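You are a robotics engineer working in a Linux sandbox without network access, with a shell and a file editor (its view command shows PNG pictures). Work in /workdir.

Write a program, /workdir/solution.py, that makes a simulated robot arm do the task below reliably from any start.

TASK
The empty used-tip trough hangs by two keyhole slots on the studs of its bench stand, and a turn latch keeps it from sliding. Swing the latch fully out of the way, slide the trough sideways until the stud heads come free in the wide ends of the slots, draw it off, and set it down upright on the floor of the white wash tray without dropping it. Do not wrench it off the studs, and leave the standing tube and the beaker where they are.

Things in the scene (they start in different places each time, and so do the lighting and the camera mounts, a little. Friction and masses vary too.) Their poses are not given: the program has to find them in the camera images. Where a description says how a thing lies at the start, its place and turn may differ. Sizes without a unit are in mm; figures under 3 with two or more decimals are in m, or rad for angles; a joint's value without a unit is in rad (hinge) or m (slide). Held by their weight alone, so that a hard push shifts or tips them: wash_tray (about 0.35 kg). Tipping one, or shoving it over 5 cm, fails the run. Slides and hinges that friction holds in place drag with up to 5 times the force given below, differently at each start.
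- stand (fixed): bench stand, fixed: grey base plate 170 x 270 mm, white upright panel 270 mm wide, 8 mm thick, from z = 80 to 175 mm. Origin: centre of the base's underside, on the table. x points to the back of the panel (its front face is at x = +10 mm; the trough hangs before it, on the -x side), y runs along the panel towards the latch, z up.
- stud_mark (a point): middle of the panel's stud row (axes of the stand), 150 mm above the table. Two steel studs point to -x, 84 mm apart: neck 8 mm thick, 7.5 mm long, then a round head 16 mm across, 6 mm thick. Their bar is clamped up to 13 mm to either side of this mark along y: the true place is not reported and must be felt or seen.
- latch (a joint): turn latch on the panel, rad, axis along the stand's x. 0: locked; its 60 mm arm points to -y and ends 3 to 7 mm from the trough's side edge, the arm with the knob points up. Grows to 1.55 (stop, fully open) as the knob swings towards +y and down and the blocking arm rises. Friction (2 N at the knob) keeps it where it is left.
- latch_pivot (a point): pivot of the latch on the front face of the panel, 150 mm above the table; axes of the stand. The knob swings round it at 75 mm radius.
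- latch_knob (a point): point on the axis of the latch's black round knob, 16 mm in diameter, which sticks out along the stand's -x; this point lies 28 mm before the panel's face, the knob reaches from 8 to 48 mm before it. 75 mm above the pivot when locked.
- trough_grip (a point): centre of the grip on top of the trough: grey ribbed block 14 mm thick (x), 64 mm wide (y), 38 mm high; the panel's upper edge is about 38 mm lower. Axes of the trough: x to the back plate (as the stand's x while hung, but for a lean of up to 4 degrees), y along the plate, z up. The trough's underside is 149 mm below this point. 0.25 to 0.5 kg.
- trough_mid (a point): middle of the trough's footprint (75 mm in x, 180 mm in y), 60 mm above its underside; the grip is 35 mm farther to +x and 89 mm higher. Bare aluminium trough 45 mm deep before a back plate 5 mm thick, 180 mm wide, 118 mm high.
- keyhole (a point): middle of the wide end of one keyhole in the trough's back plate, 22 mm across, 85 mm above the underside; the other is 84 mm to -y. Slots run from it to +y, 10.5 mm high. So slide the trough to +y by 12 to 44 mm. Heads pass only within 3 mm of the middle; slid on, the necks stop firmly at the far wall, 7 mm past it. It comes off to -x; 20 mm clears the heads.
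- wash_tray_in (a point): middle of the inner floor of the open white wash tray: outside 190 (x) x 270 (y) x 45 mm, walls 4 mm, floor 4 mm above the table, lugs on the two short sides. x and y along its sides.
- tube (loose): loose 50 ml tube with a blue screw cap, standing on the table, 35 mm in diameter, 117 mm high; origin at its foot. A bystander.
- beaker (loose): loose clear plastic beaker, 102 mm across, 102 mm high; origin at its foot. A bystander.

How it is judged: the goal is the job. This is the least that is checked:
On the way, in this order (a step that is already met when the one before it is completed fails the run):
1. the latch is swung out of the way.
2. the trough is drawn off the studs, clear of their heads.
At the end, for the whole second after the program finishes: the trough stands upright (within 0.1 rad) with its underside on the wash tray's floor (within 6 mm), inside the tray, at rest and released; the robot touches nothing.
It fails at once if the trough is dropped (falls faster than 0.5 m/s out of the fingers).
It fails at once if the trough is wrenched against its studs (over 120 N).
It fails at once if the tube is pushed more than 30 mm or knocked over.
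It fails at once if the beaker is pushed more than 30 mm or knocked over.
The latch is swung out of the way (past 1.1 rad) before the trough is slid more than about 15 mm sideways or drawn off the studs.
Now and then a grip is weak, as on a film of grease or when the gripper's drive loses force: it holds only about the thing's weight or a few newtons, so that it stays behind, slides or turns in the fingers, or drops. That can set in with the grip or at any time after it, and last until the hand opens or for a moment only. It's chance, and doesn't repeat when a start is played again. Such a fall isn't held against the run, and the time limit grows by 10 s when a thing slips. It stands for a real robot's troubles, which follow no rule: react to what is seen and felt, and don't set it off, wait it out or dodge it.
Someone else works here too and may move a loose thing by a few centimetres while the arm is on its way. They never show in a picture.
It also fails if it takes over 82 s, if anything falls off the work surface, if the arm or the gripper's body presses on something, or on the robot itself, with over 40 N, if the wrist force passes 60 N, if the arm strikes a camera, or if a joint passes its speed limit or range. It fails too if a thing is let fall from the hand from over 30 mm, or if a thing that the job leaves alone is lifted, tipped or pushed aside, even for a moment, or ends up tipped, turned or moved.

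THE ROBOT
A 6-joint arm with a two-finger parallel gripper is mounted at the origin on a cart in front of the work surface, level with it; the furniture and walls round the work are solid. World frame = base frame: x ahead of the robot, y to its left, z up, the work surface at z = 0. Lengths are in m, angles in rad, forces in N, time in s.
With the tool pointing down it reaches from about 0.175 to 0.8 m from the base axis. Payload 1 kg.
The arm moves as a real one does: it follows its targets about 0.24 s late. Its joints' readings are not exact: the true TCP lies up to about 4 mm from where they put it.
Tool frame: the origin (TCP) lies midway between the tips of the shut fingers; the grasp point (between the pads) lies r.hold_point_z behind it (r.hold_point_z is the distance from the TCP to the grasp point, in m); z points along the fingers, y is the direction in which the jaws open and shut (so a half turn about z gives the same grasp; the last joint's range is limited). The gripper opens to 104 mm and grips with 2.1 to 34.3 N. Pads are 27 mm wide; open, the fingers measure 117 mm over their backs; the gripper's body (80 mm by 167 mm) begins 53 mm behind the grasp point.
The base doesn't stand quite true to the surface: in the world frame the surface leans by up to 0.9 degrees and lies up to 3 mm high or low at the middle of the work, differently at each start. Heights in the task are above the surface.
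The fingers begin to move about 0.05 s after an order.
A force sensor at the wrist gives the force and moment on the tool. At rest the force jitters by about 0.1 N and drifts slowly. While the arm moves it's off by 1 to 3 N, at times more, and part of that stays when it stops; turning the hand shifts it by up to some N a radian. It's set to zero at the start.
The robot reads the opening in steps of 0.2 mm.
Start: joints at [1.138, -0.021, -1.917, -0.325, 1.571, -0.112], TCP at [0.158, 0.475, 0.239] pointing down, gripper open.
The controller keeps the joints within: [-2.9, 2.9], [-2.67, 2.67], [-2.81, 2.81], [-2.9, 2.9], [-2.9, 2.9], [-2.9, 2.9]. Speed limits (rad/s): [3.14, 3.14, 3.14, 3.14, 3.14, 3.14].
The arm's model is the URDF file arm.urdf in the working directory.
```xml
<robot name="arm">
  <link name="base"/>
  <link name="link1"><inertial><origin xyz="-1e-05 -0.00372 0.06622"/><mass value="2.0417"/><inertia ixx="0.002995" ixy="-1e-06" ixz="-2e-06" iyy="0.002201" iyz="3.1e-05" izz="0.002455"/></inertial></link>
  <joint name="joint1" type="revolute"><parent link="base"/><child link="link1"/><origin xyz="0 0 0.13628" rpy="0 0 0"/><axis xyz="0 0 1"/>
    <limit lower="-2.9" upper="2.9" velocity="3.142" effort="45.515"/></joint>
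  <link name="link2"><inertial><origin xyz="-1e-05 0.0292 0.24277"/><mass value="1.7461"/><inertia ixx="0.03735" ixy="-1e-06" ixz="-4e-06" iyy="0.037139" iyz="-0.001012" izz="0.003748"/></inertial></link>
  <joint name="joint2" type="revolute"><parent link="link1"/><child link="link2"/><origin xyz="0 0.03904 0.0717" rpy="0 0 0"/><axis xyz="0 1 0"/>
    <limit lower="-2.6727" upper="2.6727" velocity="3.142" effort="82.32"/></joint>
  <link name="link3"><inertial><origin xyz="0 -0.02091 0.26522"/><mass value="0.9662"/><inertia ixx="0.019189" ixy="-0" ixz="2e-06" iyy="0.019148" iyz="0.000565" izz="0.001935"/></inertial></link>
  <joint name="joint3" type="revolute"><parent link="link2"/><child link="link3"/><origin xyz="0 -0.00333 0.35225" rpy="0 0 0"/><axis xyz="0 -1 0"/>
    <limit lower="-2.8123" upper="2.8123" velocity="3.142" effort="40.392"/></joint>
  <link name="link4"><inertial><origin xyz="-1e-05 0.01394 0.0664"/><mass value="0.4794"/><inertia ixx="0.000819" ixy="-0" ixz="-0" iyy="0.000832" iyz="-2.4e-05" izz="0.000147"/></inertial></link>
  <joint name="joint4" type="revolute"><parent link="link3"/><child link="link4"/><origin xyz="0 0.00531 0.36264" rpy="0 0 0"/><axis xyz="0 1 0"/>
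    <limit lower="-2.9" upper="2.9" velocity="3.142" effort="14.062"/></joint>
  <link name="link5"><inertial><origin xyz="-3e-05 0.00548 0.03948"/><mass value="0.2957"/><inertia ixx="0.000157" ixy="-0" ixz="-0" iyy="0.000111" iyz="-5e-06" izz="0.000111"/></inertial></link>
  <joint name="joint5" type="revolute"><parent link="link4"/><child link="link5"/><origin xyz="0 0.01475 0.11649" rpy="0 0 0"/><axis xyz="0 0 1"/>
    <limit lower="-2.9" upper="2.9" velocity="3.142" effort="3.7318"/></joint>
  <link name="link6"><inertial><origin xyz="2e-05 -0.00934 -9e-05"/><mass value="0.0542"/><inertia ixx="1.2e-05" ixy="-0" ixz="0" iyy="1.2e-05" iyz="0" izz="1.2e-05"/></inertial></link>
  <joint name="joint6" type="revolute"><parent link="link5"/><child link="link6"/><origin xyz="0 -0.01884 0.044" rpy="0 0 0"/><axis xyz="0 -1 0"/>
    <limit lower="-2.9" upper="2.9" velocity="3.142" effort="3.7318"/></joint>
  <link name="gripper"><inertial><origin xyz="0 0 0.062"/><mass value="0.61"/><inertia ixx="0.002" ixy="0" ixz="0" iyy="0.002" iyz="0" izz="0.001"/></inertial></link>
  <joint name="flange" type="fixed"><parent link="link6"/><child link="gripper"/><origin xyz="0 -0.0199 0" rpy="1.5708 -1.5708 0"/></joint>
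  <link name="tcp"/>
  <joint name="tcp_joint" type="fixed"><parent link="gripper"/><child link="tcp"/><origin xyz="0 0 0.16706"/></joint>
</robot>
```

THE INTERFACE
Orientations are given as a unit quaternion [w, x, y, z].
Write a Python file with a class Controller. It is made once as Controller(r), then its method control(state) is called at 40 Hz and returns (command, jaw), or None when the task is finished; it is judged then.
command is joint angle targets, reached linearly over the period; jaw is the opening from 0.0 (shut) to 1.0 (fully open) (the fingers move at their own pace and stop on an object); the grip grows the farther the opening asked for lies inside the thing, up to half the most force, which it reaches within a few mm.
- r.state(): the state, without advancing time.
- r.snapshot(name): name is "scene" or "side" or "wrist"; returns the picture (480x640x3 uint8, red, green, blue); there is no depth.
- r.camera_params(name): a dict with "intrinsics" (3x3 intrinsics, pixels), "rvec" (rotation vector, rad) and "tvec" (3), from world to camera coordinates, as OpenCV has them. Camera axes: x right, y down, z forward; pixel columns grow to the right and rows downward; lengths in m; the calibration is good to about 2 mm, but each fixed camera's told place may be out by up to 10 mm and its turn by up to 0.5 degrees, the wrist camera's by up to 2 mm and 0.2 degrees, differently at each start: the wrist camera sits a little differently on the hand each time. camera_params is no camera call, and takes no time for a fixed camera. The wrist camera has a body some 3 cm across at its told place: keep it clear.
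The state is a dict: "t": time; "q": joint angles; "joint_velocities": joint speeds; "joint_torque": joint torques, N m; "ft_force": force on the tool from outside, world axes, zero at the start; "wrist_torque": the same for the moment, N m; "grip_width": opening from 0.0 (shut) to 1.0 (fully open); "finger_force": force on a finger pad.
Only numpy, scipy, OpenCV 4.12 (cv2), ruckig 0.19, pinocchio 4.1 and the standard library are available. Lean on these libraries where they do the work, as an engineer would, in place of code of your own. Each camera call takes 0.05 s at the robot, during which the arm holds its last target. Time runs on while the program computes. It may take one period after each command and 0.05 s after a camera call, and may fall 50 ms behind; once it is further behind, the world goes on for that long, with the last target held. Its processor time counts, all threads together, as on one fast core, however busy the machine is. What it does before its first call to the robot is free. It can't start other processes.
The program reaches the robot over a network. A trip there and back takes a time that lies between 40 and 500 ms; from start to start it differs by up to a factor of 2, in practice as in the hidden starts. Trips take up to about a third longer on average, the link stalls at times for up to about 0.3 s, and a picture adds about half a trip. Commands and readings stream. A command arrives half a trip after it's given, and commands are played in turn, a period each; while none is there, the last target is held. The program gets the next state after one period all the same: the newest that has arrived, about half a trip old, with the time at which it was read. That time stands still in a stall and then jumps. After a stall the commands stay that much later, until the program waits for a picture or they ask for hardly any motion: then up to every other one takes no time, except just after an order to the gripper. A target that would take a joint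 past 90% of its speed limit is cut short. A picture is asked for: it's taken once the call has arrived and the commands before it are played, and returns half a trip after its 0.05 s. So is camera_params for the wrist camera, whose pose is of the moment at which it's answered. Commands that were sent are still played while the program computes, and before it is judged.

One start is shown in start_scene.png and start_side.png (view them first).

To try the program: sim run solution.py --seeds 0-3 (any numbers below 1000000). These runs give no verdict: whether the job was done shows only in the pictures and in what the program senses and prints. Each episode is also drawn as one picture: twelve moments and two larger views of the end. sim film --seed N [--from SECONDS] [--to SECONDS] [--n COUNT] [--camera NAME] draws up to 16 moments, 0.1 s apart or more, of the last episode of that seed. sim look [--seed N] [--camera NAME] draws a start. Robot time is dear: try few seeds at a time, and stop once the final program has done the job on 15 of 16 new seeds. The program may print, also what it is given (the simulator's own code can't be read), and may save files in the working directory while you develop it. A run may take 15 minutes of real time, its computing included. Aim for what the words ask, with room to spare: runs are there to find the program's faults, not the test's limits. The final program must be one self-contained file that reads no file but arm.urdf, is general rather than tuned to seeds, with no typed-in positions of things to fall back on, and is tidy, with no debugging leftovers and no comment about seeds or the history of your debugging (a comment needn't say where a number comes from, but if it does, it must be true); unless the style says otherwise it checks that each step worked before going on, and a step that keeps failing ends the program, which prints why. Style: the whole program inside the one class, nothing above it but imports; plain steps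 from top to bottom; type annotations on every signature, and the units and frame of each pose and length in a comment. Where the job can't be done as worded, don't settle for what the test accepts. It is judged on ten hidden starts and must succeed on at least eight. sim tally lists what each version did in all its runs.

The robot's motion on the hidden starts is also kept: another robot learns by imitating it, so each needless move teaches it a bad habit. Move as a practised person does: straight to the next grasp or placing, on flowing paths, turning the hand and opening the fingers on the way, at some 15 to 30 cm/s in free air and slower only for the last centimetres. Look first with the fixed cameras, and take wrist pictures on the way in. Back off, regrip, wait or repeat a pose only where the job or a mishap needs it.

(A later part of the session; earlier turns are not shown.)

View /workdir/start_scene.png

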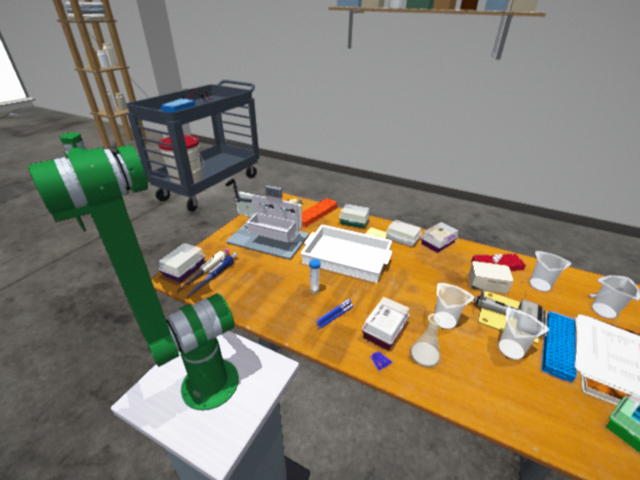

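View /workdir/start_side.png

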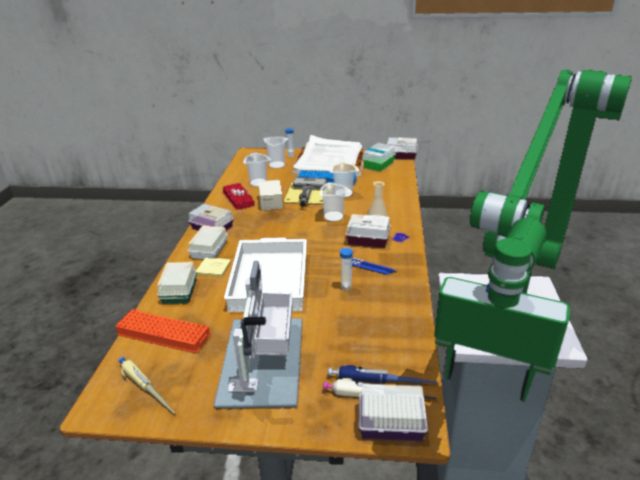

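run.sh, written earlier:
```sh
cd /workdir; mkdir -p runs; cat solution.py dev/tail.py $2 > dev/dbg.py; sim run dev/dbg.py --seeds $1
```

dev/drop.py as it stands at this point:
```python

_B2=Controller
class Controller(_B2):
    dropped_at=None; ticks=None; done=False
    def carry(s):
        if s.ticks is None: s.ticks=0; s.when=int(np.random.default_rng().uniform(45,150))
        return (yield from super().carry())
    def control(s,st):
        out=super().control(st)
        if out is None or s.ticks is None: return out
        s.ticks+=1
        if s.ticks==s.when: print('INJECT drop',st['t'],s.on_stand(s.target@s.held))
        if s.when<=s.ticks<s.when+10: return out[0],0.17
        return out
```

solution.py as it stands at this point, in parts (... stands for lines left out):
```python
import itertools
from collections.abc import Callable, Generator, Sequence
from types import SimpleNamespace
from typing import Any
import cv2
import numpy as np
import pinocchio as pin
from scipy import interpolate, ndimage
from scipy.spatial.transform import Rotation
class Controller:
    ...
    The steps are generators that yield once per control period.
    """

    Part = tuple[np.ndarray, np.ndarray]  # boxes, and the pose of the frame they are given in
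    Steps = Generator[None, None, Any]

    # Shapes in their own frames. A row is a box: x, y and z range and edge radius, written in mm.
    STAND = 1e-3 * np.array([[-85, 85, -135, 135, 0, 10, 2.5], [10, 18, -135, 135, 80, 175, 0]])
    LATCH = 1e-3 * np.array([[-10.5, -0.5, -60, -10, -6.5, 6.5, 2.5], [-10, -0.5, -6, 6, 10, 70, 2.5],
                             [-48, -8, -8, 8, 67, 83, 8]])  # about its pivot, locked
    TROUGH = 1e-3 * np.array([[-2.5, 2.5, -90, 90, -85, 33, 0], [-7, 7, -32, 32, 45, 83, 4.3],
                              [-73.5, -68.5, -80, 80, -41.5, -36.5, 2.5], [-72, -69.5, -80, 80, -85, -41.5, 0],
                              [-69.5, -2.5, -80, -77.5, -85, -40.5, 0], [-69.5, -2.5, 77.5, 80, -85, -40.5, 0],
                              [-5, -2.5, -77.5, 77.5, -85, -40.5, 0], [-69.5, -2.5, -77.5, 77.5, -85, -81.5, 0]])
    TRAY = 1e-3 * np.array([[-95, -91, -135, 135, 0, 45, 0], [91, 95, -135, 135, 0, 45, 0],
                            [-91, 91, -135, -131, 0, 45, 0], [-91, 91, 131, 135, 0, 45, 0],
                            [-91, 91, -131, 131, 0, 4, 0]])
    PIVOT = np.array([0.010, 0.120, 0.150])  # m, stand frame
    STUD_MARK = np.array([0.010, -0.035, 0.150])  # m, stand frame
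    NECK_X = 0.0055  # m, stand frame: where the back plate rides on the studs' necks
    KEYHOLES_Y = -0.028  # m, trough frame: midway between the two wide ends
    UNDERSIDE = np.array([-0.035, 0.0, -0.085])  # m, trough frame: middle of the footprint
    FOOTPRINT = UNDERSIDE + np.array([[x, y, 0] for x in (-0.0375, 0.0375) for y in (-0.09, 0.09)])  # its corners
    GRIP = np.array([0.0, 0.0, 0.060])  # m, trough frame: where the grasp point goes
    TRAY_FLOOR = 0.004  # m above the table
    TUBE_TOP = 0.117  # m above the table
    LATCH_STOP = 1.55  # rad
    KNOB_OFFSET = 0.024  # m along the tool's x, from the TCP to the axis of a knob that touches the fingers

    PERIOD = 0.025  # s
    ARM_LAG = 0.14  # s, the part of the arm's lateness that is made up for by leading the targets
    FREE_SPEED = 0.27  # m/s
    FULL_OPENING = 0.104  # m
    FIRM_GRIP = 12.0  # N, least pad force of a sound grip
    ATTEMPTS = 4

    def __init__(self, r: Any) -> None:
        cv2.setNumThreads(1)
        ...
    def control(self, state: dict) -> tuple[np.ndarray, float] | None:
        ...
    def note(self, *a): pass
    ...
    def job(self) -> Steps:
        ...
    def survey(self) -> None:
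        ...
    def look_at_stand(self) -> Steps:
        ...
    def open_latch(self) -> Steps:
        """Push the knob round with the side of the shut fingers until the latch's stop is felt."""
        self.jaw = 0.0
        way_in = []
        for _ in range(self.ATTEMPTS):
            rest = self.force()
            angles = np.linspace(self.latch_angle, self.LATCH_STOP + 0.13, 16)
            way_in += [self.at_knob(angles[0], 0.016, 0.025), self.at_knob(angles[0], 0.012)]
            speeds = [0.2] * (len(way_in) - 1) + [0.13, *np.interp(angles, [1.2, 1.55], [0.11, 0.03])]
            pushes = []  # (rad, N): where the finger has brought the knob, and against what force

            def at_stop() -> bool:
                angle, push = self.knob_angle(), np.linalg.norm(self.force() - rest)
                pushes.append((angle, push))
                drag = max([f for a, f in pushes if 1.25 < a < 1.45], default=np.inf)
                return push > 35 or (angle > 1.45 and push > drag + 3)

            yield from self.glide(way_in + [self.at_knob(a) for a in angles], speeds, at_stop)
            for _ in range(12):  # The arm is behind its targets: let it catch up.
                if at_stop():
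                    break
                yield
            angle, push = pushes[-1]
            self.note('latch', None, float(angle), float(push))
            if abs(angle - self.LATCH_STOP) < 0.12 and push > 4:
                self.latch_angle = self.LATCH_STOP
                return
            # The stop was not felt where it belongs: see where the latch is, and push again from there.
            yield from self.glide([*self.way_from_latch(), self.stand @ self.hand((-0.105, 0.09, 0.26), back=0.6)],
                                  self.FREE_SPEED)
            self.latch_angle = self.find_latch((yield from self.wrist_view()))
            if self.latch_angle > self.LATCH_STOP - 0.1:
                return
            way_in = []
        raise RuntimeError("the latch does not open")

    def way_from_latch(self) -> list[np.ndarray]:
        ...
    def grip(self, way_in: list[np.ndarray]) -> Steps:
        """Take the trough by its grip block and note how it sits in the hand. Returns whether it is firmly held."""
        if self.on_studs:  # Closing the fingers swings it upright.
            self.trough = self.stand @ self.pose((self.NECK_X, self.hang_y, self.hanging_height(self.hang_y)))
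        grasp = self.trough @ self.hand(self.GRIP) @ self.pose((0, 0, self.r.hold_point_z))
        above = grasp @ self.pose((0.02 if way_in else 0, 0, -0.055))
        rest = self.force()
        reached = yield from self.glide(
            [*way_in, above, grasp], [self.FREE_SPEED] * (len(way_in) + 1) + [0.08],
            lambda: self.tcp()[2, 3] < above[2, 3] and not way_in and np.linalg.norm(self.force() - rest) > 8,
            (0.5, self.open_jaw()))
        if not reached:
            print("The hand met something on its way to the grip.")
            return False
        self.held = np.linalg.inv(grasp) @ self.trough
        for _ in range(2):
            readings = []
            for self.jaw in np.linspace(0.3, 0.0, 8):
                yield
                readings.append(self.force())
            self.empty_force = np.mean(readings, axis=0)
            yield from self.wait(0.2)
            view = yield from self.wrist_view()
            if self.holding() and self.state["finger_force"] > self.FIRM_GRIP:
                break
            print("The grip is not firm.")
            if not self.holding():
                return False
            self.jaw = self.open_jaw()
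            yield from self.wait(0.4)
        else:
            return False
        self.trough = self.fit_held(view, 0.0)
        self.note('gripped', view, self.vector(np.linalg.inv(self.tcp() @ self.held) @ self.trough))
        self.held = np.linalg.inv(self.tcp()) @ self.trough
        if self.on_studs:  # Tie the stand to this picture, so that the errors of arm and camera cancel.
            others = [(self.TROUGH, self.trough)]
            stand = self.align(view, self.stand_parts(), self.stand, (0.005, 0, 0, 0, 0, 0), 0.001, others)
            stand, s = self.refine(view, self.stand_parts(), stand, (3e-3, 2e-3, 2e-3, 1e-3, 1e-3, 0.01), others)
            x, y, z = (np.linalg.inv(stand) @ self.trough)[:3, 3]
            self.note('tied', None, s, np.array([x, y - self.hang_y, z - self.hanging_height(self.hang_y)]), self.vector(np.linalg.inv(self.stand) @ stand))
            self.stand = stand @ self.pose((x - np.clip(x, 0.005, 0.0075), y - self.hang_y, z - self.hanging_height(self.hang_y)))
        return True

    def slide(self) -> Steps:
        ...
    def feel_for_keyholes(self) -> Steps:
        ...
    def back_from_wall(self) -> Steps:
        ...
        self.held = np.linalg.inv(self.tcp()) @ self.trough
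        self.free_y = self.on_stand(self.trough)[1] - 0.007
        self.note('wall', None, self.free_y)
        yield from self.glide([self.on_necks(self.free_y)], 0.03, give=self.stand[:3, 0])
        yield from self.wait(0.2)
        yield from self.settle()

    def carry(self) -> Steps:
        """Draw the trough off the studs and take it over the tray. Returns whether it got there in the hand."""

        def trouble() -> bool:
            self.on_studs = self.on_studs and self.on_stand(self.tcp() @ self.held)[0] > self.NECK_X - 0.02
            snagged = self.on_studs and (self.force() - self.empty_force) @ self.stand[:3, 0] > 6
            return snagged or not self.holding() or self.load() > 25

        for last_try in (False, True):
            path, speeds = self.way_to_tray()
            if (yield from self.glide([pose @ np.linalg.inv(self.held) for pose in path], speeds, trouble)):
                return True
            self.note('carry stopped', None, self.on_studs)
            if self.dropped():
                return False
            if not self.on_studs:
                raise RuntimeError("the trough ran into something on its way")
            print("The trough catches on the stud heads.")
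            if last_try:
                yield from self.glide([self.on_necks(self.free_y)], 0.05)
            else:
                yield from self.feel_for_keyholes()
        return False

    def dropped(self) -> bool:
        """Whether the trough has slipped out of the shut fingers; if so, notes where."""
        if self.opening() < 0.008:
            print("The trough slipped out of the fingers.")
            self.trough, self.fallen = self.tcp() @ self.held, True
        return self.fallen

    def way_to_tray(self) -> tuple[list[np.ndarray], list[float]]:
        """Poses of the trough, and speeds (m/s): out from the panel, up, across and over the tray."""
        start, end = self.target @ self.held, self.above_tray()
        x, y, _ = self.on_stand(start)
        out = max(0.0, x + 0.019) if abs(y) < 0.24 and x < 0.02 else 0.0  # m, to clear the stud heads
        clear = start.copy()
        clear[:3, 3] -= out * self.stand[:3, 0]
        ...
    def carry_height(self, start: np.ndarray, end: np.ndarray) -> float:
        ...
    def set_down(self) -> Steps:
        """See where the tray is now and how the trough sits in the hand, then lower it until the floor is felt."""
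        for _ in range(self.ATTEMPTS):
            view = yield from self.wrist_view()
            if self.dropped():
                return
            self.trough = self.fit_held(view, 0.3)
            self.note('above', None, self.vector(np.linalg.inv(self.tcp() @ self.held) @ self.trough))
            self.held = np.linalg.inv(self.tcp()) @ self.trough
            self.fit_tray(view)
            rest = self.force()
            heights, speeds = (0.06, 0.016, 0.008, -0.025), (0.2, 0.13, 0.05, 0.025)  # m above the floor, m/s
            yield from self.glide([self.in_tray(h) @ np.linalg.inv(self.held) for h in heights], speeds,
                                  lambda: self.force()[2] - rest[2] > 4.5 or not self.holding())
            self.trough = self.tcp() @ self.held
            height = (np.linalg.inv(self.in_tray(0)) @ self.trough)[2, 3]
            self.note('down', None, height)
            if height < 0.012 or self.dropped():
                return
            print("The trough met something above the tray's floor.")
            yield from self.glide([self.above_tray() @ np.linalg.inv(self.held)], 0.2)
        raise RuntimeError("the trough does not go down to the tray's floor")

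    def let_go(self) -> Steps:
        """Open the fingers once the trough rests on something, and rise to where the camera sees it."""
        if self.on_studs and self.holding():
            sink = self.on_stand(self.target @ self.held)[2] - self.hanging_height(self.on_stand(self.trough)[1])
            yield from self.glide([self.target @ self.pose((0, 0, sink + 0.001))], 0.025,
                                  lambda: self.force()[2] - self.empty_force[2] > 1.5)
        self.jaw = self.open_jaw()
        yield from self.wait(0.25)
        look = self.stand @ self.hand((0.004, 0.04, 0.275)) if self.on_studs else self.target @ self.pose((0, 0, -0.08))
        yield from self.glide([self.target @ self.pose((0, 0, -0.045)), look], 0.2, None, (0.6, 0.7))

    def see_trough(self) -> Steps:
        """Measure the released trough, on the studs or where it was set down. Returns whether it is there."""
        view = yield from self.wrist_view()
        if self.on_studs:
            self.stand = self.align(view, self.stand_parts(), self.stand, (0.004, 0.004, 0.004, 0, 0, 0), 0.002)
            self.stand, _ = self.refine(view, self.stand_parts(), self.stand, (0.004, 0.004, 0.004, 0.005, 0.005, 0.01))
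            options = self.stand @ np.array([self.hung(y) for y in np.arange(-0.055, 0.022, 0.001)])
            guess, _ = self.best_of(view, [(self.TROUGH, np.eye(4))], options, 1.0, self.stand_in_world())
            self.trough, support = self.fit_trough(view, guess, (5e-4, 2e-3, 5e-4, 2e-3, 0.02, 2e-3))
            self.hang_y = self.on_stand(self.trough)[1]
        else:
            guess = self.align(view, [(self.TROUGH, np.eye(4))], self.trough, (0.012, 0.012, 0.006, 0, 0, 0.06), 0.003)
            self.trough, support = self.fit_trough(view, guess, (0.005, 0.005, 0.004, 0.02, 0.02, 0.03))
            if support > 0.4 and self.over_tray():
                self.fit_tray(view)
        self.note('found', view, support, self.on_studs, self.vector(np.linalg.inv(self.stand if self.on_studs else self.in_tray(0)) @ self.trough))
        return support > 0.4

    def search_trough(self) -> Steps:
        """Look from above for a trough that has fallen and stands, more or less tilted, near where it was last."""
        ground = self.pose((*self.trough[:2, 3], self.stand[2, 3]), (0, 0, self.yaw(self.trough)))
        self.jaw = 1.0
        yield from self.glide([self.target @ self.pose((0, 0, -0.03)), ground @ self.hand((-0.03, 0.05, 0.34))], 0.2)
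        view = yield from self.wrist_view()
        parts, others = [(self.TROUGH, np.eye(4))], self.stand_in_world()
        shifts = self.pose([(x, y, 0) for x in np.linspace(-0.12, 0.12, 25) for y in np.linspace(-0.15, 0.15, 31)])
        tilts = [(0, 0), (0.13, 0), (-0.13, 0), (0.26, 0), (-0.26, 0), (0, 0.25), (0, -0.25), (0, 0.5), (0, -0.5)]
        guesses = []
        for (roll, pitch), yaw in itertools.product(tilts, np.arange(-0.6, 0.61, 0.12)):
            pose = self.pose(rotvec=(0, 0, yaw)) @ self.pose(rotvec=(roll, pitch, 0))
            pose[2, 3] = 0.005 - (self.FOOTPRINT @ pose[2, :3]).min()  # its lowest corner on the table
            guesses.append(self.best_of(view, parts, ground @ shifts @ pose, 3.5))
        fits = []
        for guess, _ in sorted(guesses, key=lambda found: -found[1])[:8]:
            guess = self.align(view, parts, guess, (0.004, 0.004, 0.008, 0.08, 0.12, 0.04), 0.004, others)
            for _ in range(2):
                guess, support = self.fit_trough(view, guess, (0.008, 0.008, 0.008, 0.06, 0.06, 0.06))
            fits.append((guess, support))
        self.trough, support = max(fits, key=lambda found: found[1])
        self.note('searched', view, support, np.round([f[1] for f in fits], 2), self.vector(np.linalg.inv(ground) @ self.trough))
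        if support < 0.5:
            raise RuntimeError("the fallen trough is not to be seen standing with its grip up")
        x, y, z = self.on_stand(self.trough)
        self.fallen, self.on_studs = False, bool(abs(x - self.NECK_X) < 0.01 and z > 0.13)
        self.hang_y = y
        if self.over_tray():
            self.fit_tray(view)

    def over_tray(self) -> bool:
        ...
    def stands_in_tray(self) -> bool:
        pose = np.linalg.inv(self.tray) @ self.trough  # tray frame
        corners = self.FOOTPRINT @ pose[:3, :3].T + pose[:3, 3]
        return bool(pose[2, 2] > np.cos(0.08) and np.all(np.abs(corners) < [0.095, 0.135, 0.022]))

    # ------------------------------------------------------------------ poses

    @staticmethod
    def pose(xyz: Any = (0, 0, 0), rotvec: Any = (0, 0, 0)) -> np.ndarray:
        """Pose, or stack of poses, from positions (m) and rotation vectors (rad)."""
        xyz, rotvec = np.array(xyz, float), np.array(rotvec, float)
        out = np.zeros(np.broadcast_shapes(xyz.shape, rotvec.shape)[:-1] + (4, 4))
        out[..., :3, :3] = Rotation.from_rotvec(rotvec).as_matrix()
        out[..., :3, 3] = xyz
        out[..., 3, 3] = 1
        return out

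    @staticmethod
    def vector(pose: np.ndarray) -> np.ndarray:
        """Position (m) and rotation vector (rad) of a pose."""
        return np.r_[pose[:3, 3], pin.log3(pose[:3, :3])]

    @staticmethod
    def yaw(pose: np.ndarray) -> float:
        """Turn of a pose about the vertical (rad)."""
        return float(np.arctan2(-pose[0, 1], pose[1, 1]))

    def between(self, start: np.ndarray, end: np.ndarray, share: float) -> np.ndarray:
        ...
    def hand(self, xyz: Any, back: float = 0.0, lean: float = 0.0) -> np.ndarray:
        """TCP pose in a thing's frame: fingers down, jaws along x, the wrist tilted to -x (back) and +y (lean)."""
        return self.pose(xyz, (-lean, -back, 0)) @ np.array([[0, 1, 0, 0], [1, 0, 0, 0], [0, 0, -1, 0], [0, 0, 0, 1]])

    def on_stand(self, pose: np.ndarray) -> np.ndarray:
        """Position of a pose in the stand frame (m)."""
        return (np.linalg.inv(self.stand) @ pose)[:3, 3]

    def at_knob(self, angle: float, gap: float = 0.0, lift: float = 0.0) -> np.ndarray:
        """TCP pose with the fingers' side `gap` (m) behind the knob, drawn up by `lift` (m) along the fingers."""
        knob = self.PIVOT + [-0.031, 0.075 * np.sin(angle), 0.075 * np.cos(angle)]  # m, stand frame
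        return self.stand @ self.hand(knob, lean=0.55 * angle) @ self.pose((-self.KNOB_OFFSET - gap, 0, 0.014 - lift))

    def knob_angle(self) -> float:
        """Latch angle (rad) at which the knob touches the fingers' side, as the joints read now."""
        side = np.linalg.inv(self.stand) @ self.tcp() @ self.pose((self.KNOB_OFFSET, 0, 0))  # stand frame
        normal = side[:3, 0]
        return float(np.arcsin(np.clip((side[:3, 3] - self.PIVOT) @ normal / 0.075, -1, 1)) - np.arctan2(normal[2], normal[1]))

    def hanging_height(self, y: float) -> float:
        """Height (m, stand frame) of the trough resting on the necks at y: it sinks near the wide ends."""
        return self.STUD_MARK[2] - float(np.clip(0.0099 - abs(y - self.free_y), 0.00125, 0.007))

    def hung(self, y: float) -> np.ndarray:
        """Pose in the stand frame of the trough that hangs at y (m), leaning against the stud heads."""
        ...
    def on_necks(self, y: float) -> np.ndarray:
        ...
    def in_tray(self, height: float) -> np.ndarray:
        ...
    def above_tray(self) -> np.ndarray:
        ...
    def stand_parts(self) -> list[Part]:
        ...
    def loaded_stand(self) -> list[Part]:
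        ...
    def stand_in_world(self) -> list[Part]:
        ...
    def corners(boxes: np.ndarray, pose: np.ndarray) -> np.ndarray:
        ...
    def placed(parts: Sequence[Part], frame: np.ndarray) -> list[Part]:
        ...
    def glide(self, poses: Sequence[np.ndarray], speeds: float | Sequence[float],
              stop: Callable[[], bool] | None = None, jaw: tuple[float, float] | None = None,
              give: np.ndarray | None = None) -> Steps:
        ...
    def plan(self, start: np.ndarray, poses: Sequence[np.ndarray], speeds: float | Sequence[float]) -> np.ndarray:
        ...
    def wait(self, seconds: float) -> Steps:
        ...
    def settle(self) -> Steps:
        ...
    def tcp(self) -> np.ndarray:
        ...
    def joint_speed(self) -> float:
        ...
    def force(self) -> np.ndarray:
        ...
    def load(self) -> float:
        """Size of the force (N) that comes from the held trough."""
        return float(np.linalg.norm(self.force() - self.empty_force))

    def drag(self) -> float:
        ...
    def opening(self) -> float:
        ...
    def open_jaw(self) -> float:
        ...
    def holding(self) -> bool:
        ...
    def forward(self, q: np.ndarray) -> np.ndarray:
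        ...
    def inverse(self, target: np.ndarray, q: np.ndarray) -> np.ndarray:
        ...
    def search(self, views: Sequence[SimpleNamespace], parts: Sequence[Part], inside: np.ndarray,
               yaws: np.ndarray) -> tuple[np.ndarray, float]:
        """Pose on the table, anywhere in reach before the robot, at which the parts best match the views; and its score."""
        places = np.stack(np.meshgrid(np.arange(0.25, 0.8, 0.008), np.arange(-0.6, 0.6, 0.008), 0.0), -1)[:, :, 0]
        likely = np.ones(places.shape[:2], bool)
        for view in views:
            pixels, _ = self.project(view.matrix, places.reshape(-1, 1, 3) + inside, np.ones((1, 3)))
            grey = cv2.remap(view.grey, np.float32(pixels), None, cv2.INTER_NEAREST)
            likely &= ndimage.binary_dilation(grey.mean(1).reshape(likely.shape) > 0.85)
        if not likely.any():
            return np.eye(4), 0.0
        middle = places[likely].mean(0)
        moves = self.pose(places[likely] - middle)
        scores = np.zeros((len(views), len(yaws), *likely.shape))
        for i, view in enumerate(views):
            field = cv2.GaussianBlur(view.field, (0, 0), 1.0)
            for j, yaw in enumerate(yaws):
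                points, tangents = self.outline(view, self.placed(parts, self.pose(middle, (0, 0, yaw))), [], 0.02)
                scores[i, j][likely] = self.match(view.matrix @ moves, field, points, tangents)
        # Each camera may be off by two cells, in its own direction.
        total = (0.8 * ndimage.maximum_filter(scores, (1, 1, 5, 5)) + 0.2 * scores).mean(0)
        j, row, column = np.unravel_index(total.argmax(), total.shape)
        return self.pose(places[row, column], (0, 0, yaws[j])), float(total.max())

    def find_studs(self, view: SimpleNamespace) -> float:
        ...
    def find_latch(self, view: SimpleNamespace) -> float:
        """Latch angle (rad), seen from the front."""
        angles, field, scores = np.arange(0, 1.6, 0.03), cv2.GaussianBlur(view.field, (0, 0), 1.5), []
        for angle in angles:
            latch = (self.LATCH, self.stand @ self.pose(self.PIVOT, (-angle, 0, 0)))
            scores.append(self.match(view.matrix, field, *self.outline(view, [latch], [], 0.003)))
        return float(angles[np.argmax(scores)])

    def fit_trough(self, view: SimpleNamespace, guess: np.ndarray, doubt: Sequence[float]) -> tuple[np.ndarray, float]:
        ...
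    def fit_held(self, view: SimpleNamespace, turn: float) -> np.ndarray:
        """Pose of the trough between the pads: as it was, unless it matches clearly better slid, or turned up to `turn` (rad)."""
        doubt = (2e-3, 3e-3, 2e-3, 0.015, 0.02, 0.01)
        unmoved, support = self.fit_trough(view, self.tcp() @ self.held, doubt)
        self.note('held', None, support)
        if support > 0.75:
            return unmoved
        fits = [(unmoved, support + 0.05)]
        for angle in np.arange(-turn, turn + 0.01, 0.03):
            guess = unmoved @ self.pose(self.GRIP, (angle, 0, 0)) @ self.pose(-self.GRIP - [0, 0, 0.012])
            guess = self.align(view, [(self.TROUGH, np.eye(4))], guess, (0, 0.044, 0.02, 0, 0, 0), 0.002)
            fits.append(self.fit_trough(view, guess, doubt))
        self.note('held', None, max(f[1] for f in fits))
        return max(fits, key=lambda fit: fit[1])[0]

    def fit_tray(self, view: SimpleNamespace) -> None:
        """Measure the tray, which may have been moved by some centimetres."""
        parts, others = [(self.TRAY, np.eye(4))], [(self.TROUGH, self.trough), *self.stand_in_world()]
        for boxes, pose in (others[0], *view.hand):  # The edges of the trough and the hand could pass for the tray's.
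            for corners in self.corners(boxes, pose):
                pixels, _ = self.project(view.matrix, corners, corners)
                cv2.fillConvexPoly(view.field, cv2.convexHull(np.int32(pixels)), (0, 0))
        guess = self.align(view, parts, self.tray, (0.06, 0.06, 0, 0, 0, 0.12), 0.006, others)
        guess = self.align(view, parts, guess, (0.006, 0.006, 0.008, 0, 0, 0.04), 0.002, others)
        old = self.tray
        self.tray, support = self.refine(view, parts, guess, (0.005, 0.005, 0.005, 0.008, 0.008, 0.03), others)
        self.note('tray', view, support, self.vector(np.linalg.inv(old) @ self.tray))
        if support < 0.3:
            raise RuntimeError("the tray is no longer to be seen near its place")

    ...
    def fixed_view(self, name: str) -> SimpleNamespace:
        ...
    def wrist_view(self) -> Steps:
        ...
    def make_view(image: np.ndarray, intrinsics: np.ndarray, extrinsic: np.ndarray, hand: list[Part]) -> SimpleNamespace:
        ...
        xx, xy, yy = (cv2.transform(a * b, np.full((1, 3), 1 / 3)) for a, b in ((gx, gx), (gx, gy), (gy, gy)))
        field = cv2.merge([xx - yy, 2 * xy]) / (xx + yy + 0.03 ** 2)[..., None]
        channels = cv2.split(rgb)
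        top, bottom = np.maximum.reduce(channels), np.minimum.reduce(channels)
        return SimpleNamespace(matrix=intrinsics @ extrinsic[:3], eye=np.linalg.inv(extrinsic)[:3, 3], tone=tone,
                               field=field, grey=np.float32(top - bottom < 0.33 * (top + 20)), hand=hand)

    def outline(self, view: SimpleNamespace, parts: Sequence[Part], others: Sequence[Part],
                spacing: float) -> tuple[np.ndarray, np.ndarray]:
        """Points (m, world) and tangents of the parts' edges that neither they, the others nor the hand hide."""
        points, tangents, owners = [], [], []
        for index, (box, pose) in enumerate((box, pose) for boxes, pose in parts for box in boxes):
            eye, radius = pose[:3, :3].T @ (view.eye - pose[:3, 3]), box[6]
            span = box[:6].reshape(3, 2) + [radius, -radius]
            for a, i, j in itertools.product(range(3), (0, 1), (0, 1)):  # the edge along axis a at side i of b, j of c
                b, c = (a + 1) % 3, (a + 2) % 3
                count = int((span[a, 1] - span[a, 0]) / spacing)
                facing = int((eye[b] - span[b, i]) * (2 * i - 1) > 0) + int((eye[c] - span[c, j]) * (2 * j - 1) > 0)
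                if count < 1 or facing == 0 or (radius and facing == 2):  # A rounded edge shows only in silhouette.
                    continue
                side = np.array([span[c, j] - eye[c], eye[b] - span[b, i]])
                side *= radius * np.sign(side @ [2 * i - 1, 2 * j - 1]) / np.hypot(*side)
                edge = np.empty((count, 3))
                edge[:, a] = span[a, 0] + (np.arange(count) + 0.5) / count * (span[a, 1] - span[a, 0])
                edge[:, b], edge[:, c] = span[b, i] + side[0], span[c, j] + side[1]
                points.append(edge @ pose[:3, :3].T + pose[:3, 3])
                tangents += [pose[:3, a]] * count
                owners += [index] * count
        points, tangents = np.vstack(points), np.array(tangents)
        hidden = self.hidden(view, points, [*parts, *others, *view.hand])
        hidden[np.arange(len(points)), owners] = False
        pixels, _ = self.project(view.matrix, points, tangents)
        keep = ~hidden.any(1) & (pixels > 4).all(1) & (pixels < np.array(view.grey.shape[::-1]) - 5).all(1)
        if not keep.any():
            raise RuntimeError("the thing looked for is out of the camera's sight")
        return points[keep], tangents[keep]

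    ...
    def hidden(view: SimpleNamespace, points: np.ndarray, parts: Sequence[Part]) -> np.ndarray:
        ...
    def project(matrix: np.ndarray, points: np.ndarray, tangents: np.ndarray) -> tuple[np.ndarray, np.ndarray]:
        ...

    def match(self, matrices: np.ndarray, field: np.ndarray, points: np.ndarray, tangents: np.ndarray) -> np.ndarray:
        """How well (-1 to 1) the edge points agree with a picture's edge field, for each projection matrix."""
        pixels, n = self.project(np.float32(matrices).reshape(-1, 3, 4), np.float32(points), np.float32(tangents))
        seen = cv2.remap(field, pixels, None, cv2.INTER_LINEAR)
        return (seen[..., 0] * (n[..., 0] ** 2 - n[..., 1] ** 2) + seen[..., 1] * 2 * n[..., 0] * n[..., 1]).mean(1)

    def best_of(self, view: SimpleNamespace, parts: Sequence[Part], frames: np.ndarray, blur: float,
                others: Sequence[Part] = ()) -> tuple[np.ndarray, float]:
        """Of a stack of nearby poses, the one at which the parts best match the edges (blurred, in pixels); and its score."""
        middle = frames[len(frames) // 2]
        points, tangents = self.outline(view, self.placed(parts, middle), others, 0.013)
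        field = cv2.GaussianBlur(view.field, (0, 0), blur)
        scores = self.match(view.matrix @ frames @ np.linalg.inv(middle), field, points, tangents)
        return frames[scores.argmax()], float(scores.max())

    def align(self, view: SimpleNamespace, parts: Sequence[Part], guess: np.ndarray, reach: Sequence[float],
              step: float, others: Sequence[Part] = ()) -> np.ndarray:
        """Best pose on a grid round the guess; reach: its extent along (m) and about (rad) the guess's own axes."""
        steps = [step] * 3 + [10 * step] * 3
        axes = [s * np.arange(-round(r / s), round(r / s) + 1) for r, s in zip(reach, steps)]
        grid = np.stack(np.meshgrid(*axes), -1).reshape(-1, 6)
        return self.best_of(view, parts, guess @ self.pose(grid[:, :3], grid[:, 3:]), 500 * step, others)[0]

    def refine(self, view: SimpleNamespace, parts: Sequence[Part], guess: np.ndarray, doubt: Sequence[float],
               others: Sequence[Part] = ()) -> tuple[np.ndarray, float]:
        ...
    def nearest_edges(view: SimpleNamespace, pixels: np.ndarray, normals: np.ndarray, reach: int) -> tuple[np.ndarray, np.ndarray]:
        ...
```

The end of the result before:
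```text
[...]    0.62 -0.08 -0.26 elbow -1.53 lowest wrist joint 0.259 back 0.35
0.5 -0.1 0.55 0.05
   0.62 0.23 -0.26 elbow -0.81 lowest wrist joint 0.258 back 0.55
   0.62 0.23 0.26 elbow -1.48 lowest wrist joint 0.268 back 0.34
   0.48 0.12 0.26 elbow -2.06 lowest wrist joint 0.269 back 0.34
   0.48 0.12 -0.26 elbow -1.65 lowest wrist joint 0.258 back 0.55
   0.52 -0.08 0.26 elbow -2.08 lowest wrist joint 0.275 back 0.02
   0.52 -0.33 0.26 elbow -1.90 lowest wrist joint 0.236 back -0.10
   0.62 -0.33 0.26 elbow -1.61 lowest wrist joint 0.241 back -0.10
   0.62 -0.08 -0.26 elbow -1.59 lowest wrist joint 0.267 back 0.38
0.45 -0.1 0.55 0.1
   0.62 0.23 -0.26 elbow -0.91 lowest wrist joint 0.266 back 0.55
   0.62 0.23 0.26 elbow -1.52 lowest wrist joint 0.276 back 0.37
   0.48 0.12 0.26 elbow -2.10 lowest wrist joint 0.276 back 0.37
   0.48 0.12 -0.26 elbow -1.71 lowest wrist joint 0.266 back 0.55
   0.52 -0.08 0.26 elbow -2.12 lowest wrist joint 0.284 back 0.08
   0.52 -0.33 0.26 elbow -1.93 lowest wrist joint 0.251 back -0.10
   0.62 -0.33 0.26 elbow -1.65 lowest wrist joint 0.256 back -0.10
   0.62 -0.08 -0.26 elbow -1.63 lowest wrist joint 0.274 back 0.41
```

```bash
cd /workdir; python3 - <<'E'
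exec(open('dev/ed.py').read())
rep("[[-85, 85, -135, 135, 0, 10, 2.5], [10, 18, -135, 135, 80, 175, 0]]","[[-85, 85, -135, 135, 0, 12, 1], [10, 18, -135, 135, 80.5, 174.5, 0]]")
sec("    TRAY = ","\n    PIVOT",'''    TRAY = 1e-3 * np.array([[-98.5, -90.5, -138.5, 138.5, 39.5, 47.5, 4], [90.5, 98.5, -138.5, 138.5, 39.5, 47.5, 4],
                            [-98.5, 98.5, -138.5, -130.5, 39.5, 47.5, 4], [-98.5, 98.5, 130.5, 138.5, 39.5, 47.5, 4],
                            [-91, 91, -131, 131, 3.9, 4, 0]])  # its rolled rim and its floor
''')
rep("FREE_SPEED = 0.27","FREE_SPEED = 0.28")
sec("    def at_knob","    def knob_angle",'''    def at_knob(self, angle: float, gap: float = 0.0, lift: float = 0.0) -> np.ndarray:
        """TCP pose with the fingers' side `gap` (m) behind the knob, drawn up by `lift` (m) along the fingers.

        The hand leans to follow the knob, and tilts back so that the lean does not add to the arm's reach.
        """
        knob = self.PIVOT + [-0.033, 0.075 * np.sin(angle), 0.075 * np.cos(angle)]  # m, stand frame
        outward = knob - self.on_stand(np.eye(4))  # from the robot's base
        lean = 0.5 * angle
        back = np.clip(np.arctan2(np.sin(lean) * outward[1], outward[0]) + 0.05, -0.1, 0.55)
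        return self.stand @ self.hand(knob, back, lean) @ self.pose((-self.KNOB_OFFSET - gap, 0, 0.014 - lift))

''')
rep("        return self.pose(xyz, (-lean, -back, 0)) @ np.array([[0, 1, 0, 0], [1, 0, 0, 0], [0, 0, -1, 0], [0, 0, 0, 1]])",
"""        down = np.array([[0, 1, 0, 0], [1, 0, 0, 0], [0, 0, -1, 0], [0, 0, 0, 1]])
        return self.pose(xyz, (-lean, 0, 0)) @ self.pose(rotvec=(0, -back, 0)) @ down""")
rep('''            rest = self.force()
            angles =''','''            self.empty_force = self.force()
            angles =''')
rep("self.knob_angle(), np.linalg.norm(self.force() - rest)","self.knob_angle(), self.load()")
rep('"""Size of the force (N) that comes from the held trough."""','"""Size of the force (N) from what the hand holds or touches."""')
rep('''        if self.on_studs:  # Closing the fingers swings it upright.
            self.trough = self.stand @ self.pose((self.NECK_X, self.hang_y,''','''        if self.on_studs:  # Closing the fingers swings it upright; aim a little short, so as not to press on the panel.
            self.trough = self.stand @ self.pose((self.NECK_X - 0.002, self.hang_y,''')
rep('''        rest = self.force()
        reached =''','''        reached =''')
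rep("lambda: self.tcp()[2, 3] < above[2, 3] and not way_in and np.linalg.norm(self.force() - rest) > 8,","lambda: np.linalg.norm((self.tcp() - grasp)[:3, 3]) < 0.07 and self.load() > 10,")
rep('''        unmoved, support = self.fit_trough(view, self.tcp() @ self.held, doubt)
''','''        guess = self.align(view, [(self.TROUGH, np.eye(4))], self.tcp() @ self.held, (0.0045, 0.0015, 0, 0, 0.045, 0), 0.0015)
        unmoved, support = self.fit_trough(view, guess, doubt)
''')
rep("(0.005, 0, 0, 0, 0, 0), 0.001","(0.007, 0, 0, 0, 0, 0), 0.001")
sec("    def carry(","    def dropped",'''    def carry(self) -> Steps:
        """Draw the trough off the studs and take it over the tray. Returns whether it got there in the hand."""

        def weak_over_base() -> bool:
            x, y, _ = self.on_stand(self.target @ self.held)
            return self.state["finger_force"] < self.FIRM_GRIP and not self.on_studs and -0.03 < x < 0 and abs(y) < 0.04

        def trouble() -> bool:
            self.on_studs = self.on_studs and self.on_stand(self.tcp() @ self.held)[0] > self.NECK_X - 0.018
            snagged = self.on_studs and (self.force() - self.empty_force) @ self.stand[:3, 0] > 6
            return snagged or weak_over_base() or not self.holding() or self.load() > 25

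        for last_try in (False, True):
            path, speeds = self.way_to_tray()
            if (yield from self.glide([pose @ np.linalg.inv(self.held) for pose in path], speeds, trouble)):
                return True
            self.note('carry stopped', None, self.on_studs)
            if self.dropped():
                return False
            if weak_over_base():
                print("The grip has gone weak: standing the trough on the base plate to grip it anew.")
                yield from self.lower(self.stand @ self.pose((-0.021, self.free_y, self.STAND[0, 5] - self.UNDERSIDE[2])))
                return False
            if not self.on_studs:
                raise RuntimeError("the trough ran into something on its way")
            print("The trough catches on the stud heads.")
            if last_try:
                yield from self.glide([self.on_necks(self.free_y)], 0.05)
            else:
                yield from self.feel_for_keyholes()
        return False

''')
sec("            rest = self.force()\n            heights","            print(\"The trough met","""            if (yield from self.lower(self.in_tray(0))) or self.fallen:
                return
""")
rep('''    def let_go(self)''','''    def lower(self, place: np.ndarray) -> Steps:
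        """Lower the trough to a pose until its weight is taken. Returns whether that happened at the right height."""
        left = (np.linalg.inv(place) @ self.target @ self.held)[2, 3]  # m
        heights = np.array([max(0.5 * left, 0.016), 0.014, 0.005, -0.02])  # m above the place
        yield from self.glide(place @ self.pose(np.outer(heights, [0, 0, 1])) @ np.linalg.inv(self.held),
                              (0.22, 0.14, 0.045, 0.025),
                              lambda: self.force()[2] - hanging > 4.5 or not self.holding())
        self.trough = self.tcp() @ self.held
        self.note('down', None, (np.linalg.inv(place) @ self.trough)[2, 3])
        return not self.dropped() and (np.linalg.inv(place) @ self.trough)[2, 3] < 0.015

    def let_go(self)'''.replace("        heights =","        hanging = self.force()[2]  # N\n        heights ="))
sec("        shifts = self.pose([(x, y, 0)","        x, y, z = self.on_stand(self.trough)\n        self.fallen",'''        shifts = self.pose([(x, y, 0) for x in np.linspace(-0.12, 0.12, 41) for y in np.linspace(-0.15, 0.15, 51)])
        dark = cv2.erode(view.grey * (view.tone.mean(2) < np.log(125)), np.ones((5, 5)))
        guesses = [(self.stand @ self.hung(self.hang_y), 1.0)] if abs(self.on_stand(ground)[1]) < 0.1 else []
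        for roll, pitch, yaw in itertools.product(np.linspace(-0.3, 0.3, 7), np.linspace(-0.45, 0.45, 7), np.linspace(-0.48, 0.48, 9)):
            pose = self.pose(rotvec=(0, 0, yaw)) @ self.pose(rotvec=(roll, pitch, 0))
            pose[2, 3] = 0.006 - (self.FOOTPRINT @ pose[2, :3]).min()  # its lowest corner on the table
            options = ground @ shifts @ pose
            pixels, _ = self.project(view.matrix @ options, self.GRIP + [[0, y, 0.02] for y in (-0.024, 0, 0.024)], np.ones((1, 3)))
            grip_seen = cv2.remap(dark, np.float32(pixels), None, cv2.INTER_NEAREST).all(1)
            if grip_seen.any():
                guesses.append(self.best_of(view, parts, options[grip_seen], field))
        fits = [(self.trough, 0.0)]
        for guess, _ in sorted(guesses, key=lambda found: -found[1])[:12]:
            guess = self.align(view, parts, guess, (0.003, 0.003, 0.006, 0.06, 0.06, 0.03), 0.003, others)
            for _ in range(2):
                guess, support = self.fit_trough(view, guess, (0.008, 0.008, 0.008, 0.06, 0.06, 0.06))
            fits.append((guess, support))
        self.trough, support = max(fits, key=lambda found: found[1])
        self.note('searched', view, support, np.round([f[1] for f in fits], 2), self.vector(np.linalg.inv(ground) @ self.trough))
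        if support < 0.6:
            raise RuntimeError("the fallen trough is not to be seen standing with its grip up")
''')
rep("        parts, others = [(self.TROUGH, np.eye(4))], self.stand_in_world()\n","        parts, others, field = [(self.TROUGH, np.eye(4))], self.stand_in_world(), self.blurred(view, 2.5)\n")
rep("frames: np.ndarray, blur: float,","frames: np.ndarray, field: np.ndarray,")
rep("        field = cv2.GaussianBlur(view.field, (0, 0), blur)\n","")
rep("best match the edges (blurred, in pixels); and its score.","best match the edge field; and its score.")
rep("500 * step, others)[0]","self.blurred(view, 500 * step), others)[0]")
rep("options, 1.0, self.stand_in_world()","options, self.blurred(view, 1.0), self.stand_in_world()")
rep("cv2.GaussianBlur(view.field, (0, 0), 1.0)","self.blurred(view, 1.0)")
rep("cv2.GaussianBlur(view.field, (0, 0), 1.5)","self.blurred(view, 1.5)")
rep('''    def outline(self''','''    @staticmethod
    def blurred(view: SimpleNamespace, pixels: float) -> np.ndarray:
        """The edge field, spread so that it catches outlines that are that many pixels off."""
        return cv2.GaussianBlur(view.field, (0, 0), pixels)

    def outline(self''')
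rep("        if support < 0.3:","        if support < 0.4:")
save()
E
cat > dev/inj.py <<'E'

_B2=Controller
class Controller(_B2):
    ticks=None; first=True; tfirst=True; lfirst=True
    def find_studs(s,v): return super().find_studs(v)+MODE.get('stud',0)
    def carry(s):
        if s.ticks is None: s.ticks=0
        return (yield from super().carry())
    def fit_tray(s,v):
        super().fit_tray(v)
        if s.tfirst and 'tray' in MODE: s.tray=s.tray@s.pose(MODE['tray']); s.tfirst=False
    def glide(s,poses,*a,**k):
        if 'latch' in MODE and s.lfirst and len(poses)>12: s.lfirst=False; poses=poses[:10]; a=(a[0][:10],)+a[1:]
        return (yield from super().glide(poses,*a,**k))
    def control(s,st):
        if s.ticks is not None and 'weak' in MODE and s.first and s.ticks>=MODE['weak']:
            if s.jaw>0: s.first=False
            st=dict(st,finger_force=6.)
        out=super().control(st)
        if out is None or s.ticks is None: return out
        s.ticks+=1
        w=MODE.get('drop',-99)
        if s.ticks==w: print('INJECT drop',st['t'],s.on_stand(s.target@s.held))
        if w<=s.ticks<w+10: return out[0],0.17
        return out
E
cat > dev/irun.sh <<'E'
cd /workdir; (cat dev/inj.py; echo "MODE=$2") > dev/inj2.py; bash dev/run.sh $1 dev/inj2.py | grep -vE "survey|drawn|studscore|^1 run"
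E
bash dev/irun.sh 21 "dict(stud=-0.006,tray=(0,0.055,0))"; bash dev/irun.sh 15 "dict(stud=0.012,weak=40)";  bash dev/irun.sh 19 "dict(latch=1,stud=0.005,drop=38)"
```

```text
seed 21: ran (26.34 s, 1.24 s of it while the program computed)
  peaks (forces smoothed over 0.04 s; joint_speed as a share of its limit): {'wrist_N': 24.49, 'joint_speed': 0.42}
  printed:
    3.25 look 0.6485 0.5752 -0.0358 -0.0202
    6.97 latch 1.5891 6.6284
    10.13 held 0.835
    10.13 gripped [ 0.0013 -0.0016 -0.0005 -0.0022 -0.0239  0.0017]
    10.13 tied 0.8018 [ 0.0049 -0.0023  0.0012] [ 0.0005  0.0005 -0.0011  0.      0.0005 -0.004 ]
    11.05 held 0.8238
    11.33 slid [-0.0001 -0.0003 -0.001   0.0026  0.0029  0.0032] [ 0.0048 -0.0201  0.1487] -0.0202 [ 1.1226 -0.4237 -2.5963]
    11.81 carry stopped True
    The trough catches on the stud heads.
    13.93 held 0.6648
    13.93 held 0.9336
    13.93 wall -0.0143
    18.47 held 0.8831
    18.47 above [-0.0001  0.0004  0.0002  0.0057 -0.0007 -0.0008]
    18.47 tray 0.9023 [ 0.0001 -0.0029  0.0059 -0.002   0.0048 -0.0143]
    19.53 down 0.0354
    The trough met something above the tray's floor.
    21.14 held 0.3076
    21.14 held 0.6185
    21.14 above [-0.0034  0.0137 -0.0004  0.2131 -0.0402 -0.0014]
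    21.14 tray 0.9064 [-0.0001 -0.0496  0.0003 -0.0015  0.0029 -0.0023]
    23.46 down -0.0042
    24.92 tray 0.9113 [-0.0005 -0.     -0.0001 -0.0006  0.0019  0.0005]
    24.92 found 0.8042 False [ 0.0025 -0.0008 -0.0016 -0.001   0.      0.0041]
    The trough stands in the wash tray.
    saved 27
seed 15: ran (29.39 s, 2.4 s of it while the program computed)
  peaks (forces smoothed over 0.04 s; joint_speed as a share of its limit): {'wrist_N': 29.85, 'joint_speed': 0.42}
  printed:
    3.12 look 0.6883 0.7149 -0.0341 0.0098
    6.83 latch 1.5183 10.3085
    9.93 held 0.8166
    9.93 gripped [-0.0011 -0.001   0.0015  0.0006 -0.0124  0.0022]
    9.93 tied 0.8431 [ 0.0036 -0.0003  0.0008] [-0.0012  0.      0.001  -0.     -0.0002  0.0045]
    11.56 held 0.8469
    12.27 slid [-0.0004 -0.0007  0.0014 -0.0016  0.0054 -0.0015] [0.0058 0.0079 0.1489] 0.0098 [ 0.0696 -5.4024 -5.5241]
    The necks have met the far wall early.
    12.27 wall -0.0003
    14.43 carry stopped False
    The grip has gone weak: standing the trough on the base plate to grip it anew.
    14.65 down 0.0967
    16.10 found 0.2325 False [-0.0737  0.3446  0.1128  0.0085 -0.0075 -0.0318]
    17.20 searched 0.8495 [0.   0.36 0.52 0.69 0.85 0.46 0.69 0.29 0.48 0.46 0.49 0.44 0.29] [-0.0524 -0.0344  0.1006  0.0129  0.0066 -0.4974]
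    21.25 held 0.9322
    21.25 gripped [-0.0021  0.002  -0.0001  0.0015 -0.0001 -0.0007]
    24.68 held 0.8911
    24.68 above [ 0.      0.      0.0001  0.0072 -0.0006 -0.0005]
    24.68 tray 0.9382 [ 0.0067  0.0061  0.0022  0.0075 -0.0005  0.0534]
    26.43 down -0.0018
    27.96 tray 0.9364 [ 0.0005  0.0006  0.0001  0.0026 -0.0015  0.001 ]
    27.96 found 0.8518 False [ 0.0025 -0.0002 -0.0019  0.0034  0.0005  0.0028]
    The trough stands in the wash tray.
    saved 28
seed 19: stopped at 25.16 s: the force at the wrist passed 60 N (25.16 s, 2.18 s of it while the program computed)
  peaks (forces smoothed over 0.04 s; joint_speed as a share of its limit): {'wrist_N': 60.21, 'joint_speed': 0.59}
  printed:
    3.96 look 0.7233 0.6973 -0.0354 0.0063
    6.58 latch 0.7646 3.5677
    11.18 latch 1.5302 8.725
    14.07 held 0.7545
    14.07 gripped [-0.0012  0.0002  0.0003 -0.0111  0.0046  0.0018]
    14.07 tied 0.855 [ 0.0055  0.0008 -0.0012] [-0.0031 -0.      0.0017  0.     -0.0002  0.0034]
    15.75 held 0.8047
    15.75 slid [ 0.0002 -0.0006  0.0006  0.0048 -0.0042 -0.0047] [0.005  0.007  0.1493] 0.0063 [ 0.4299 -0.2451 -3.1605]
    INJECT drop 16.6667 [-0.0188  0.0064  0.1846]
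    16.90 carry stopped False
    The grip has gone weak: standing the trough on the base plate to grip it anew.
    17.15 down 0.1277
    18.64 found 0.3161 False [-0.0705 -0.3186  0.1297  0.0081 -0.0274 -0.2286]
    19.87 searched 0.7244 [0.   0.26 0.45 0.41 0.72 0.72 0.45 0.48 0.51 0.53 0.13 0.58 0.7 ] [-0.004   0.009   0.0995  0.0207  0.0715  0.077 ]
    The hand met something on its way to the grip.
    24.12 found 0.5035 False [-0.072  -0.3087  0.007   0.0086  0.0712 -0.1481]
    The hand met something on its way to the grip.
```

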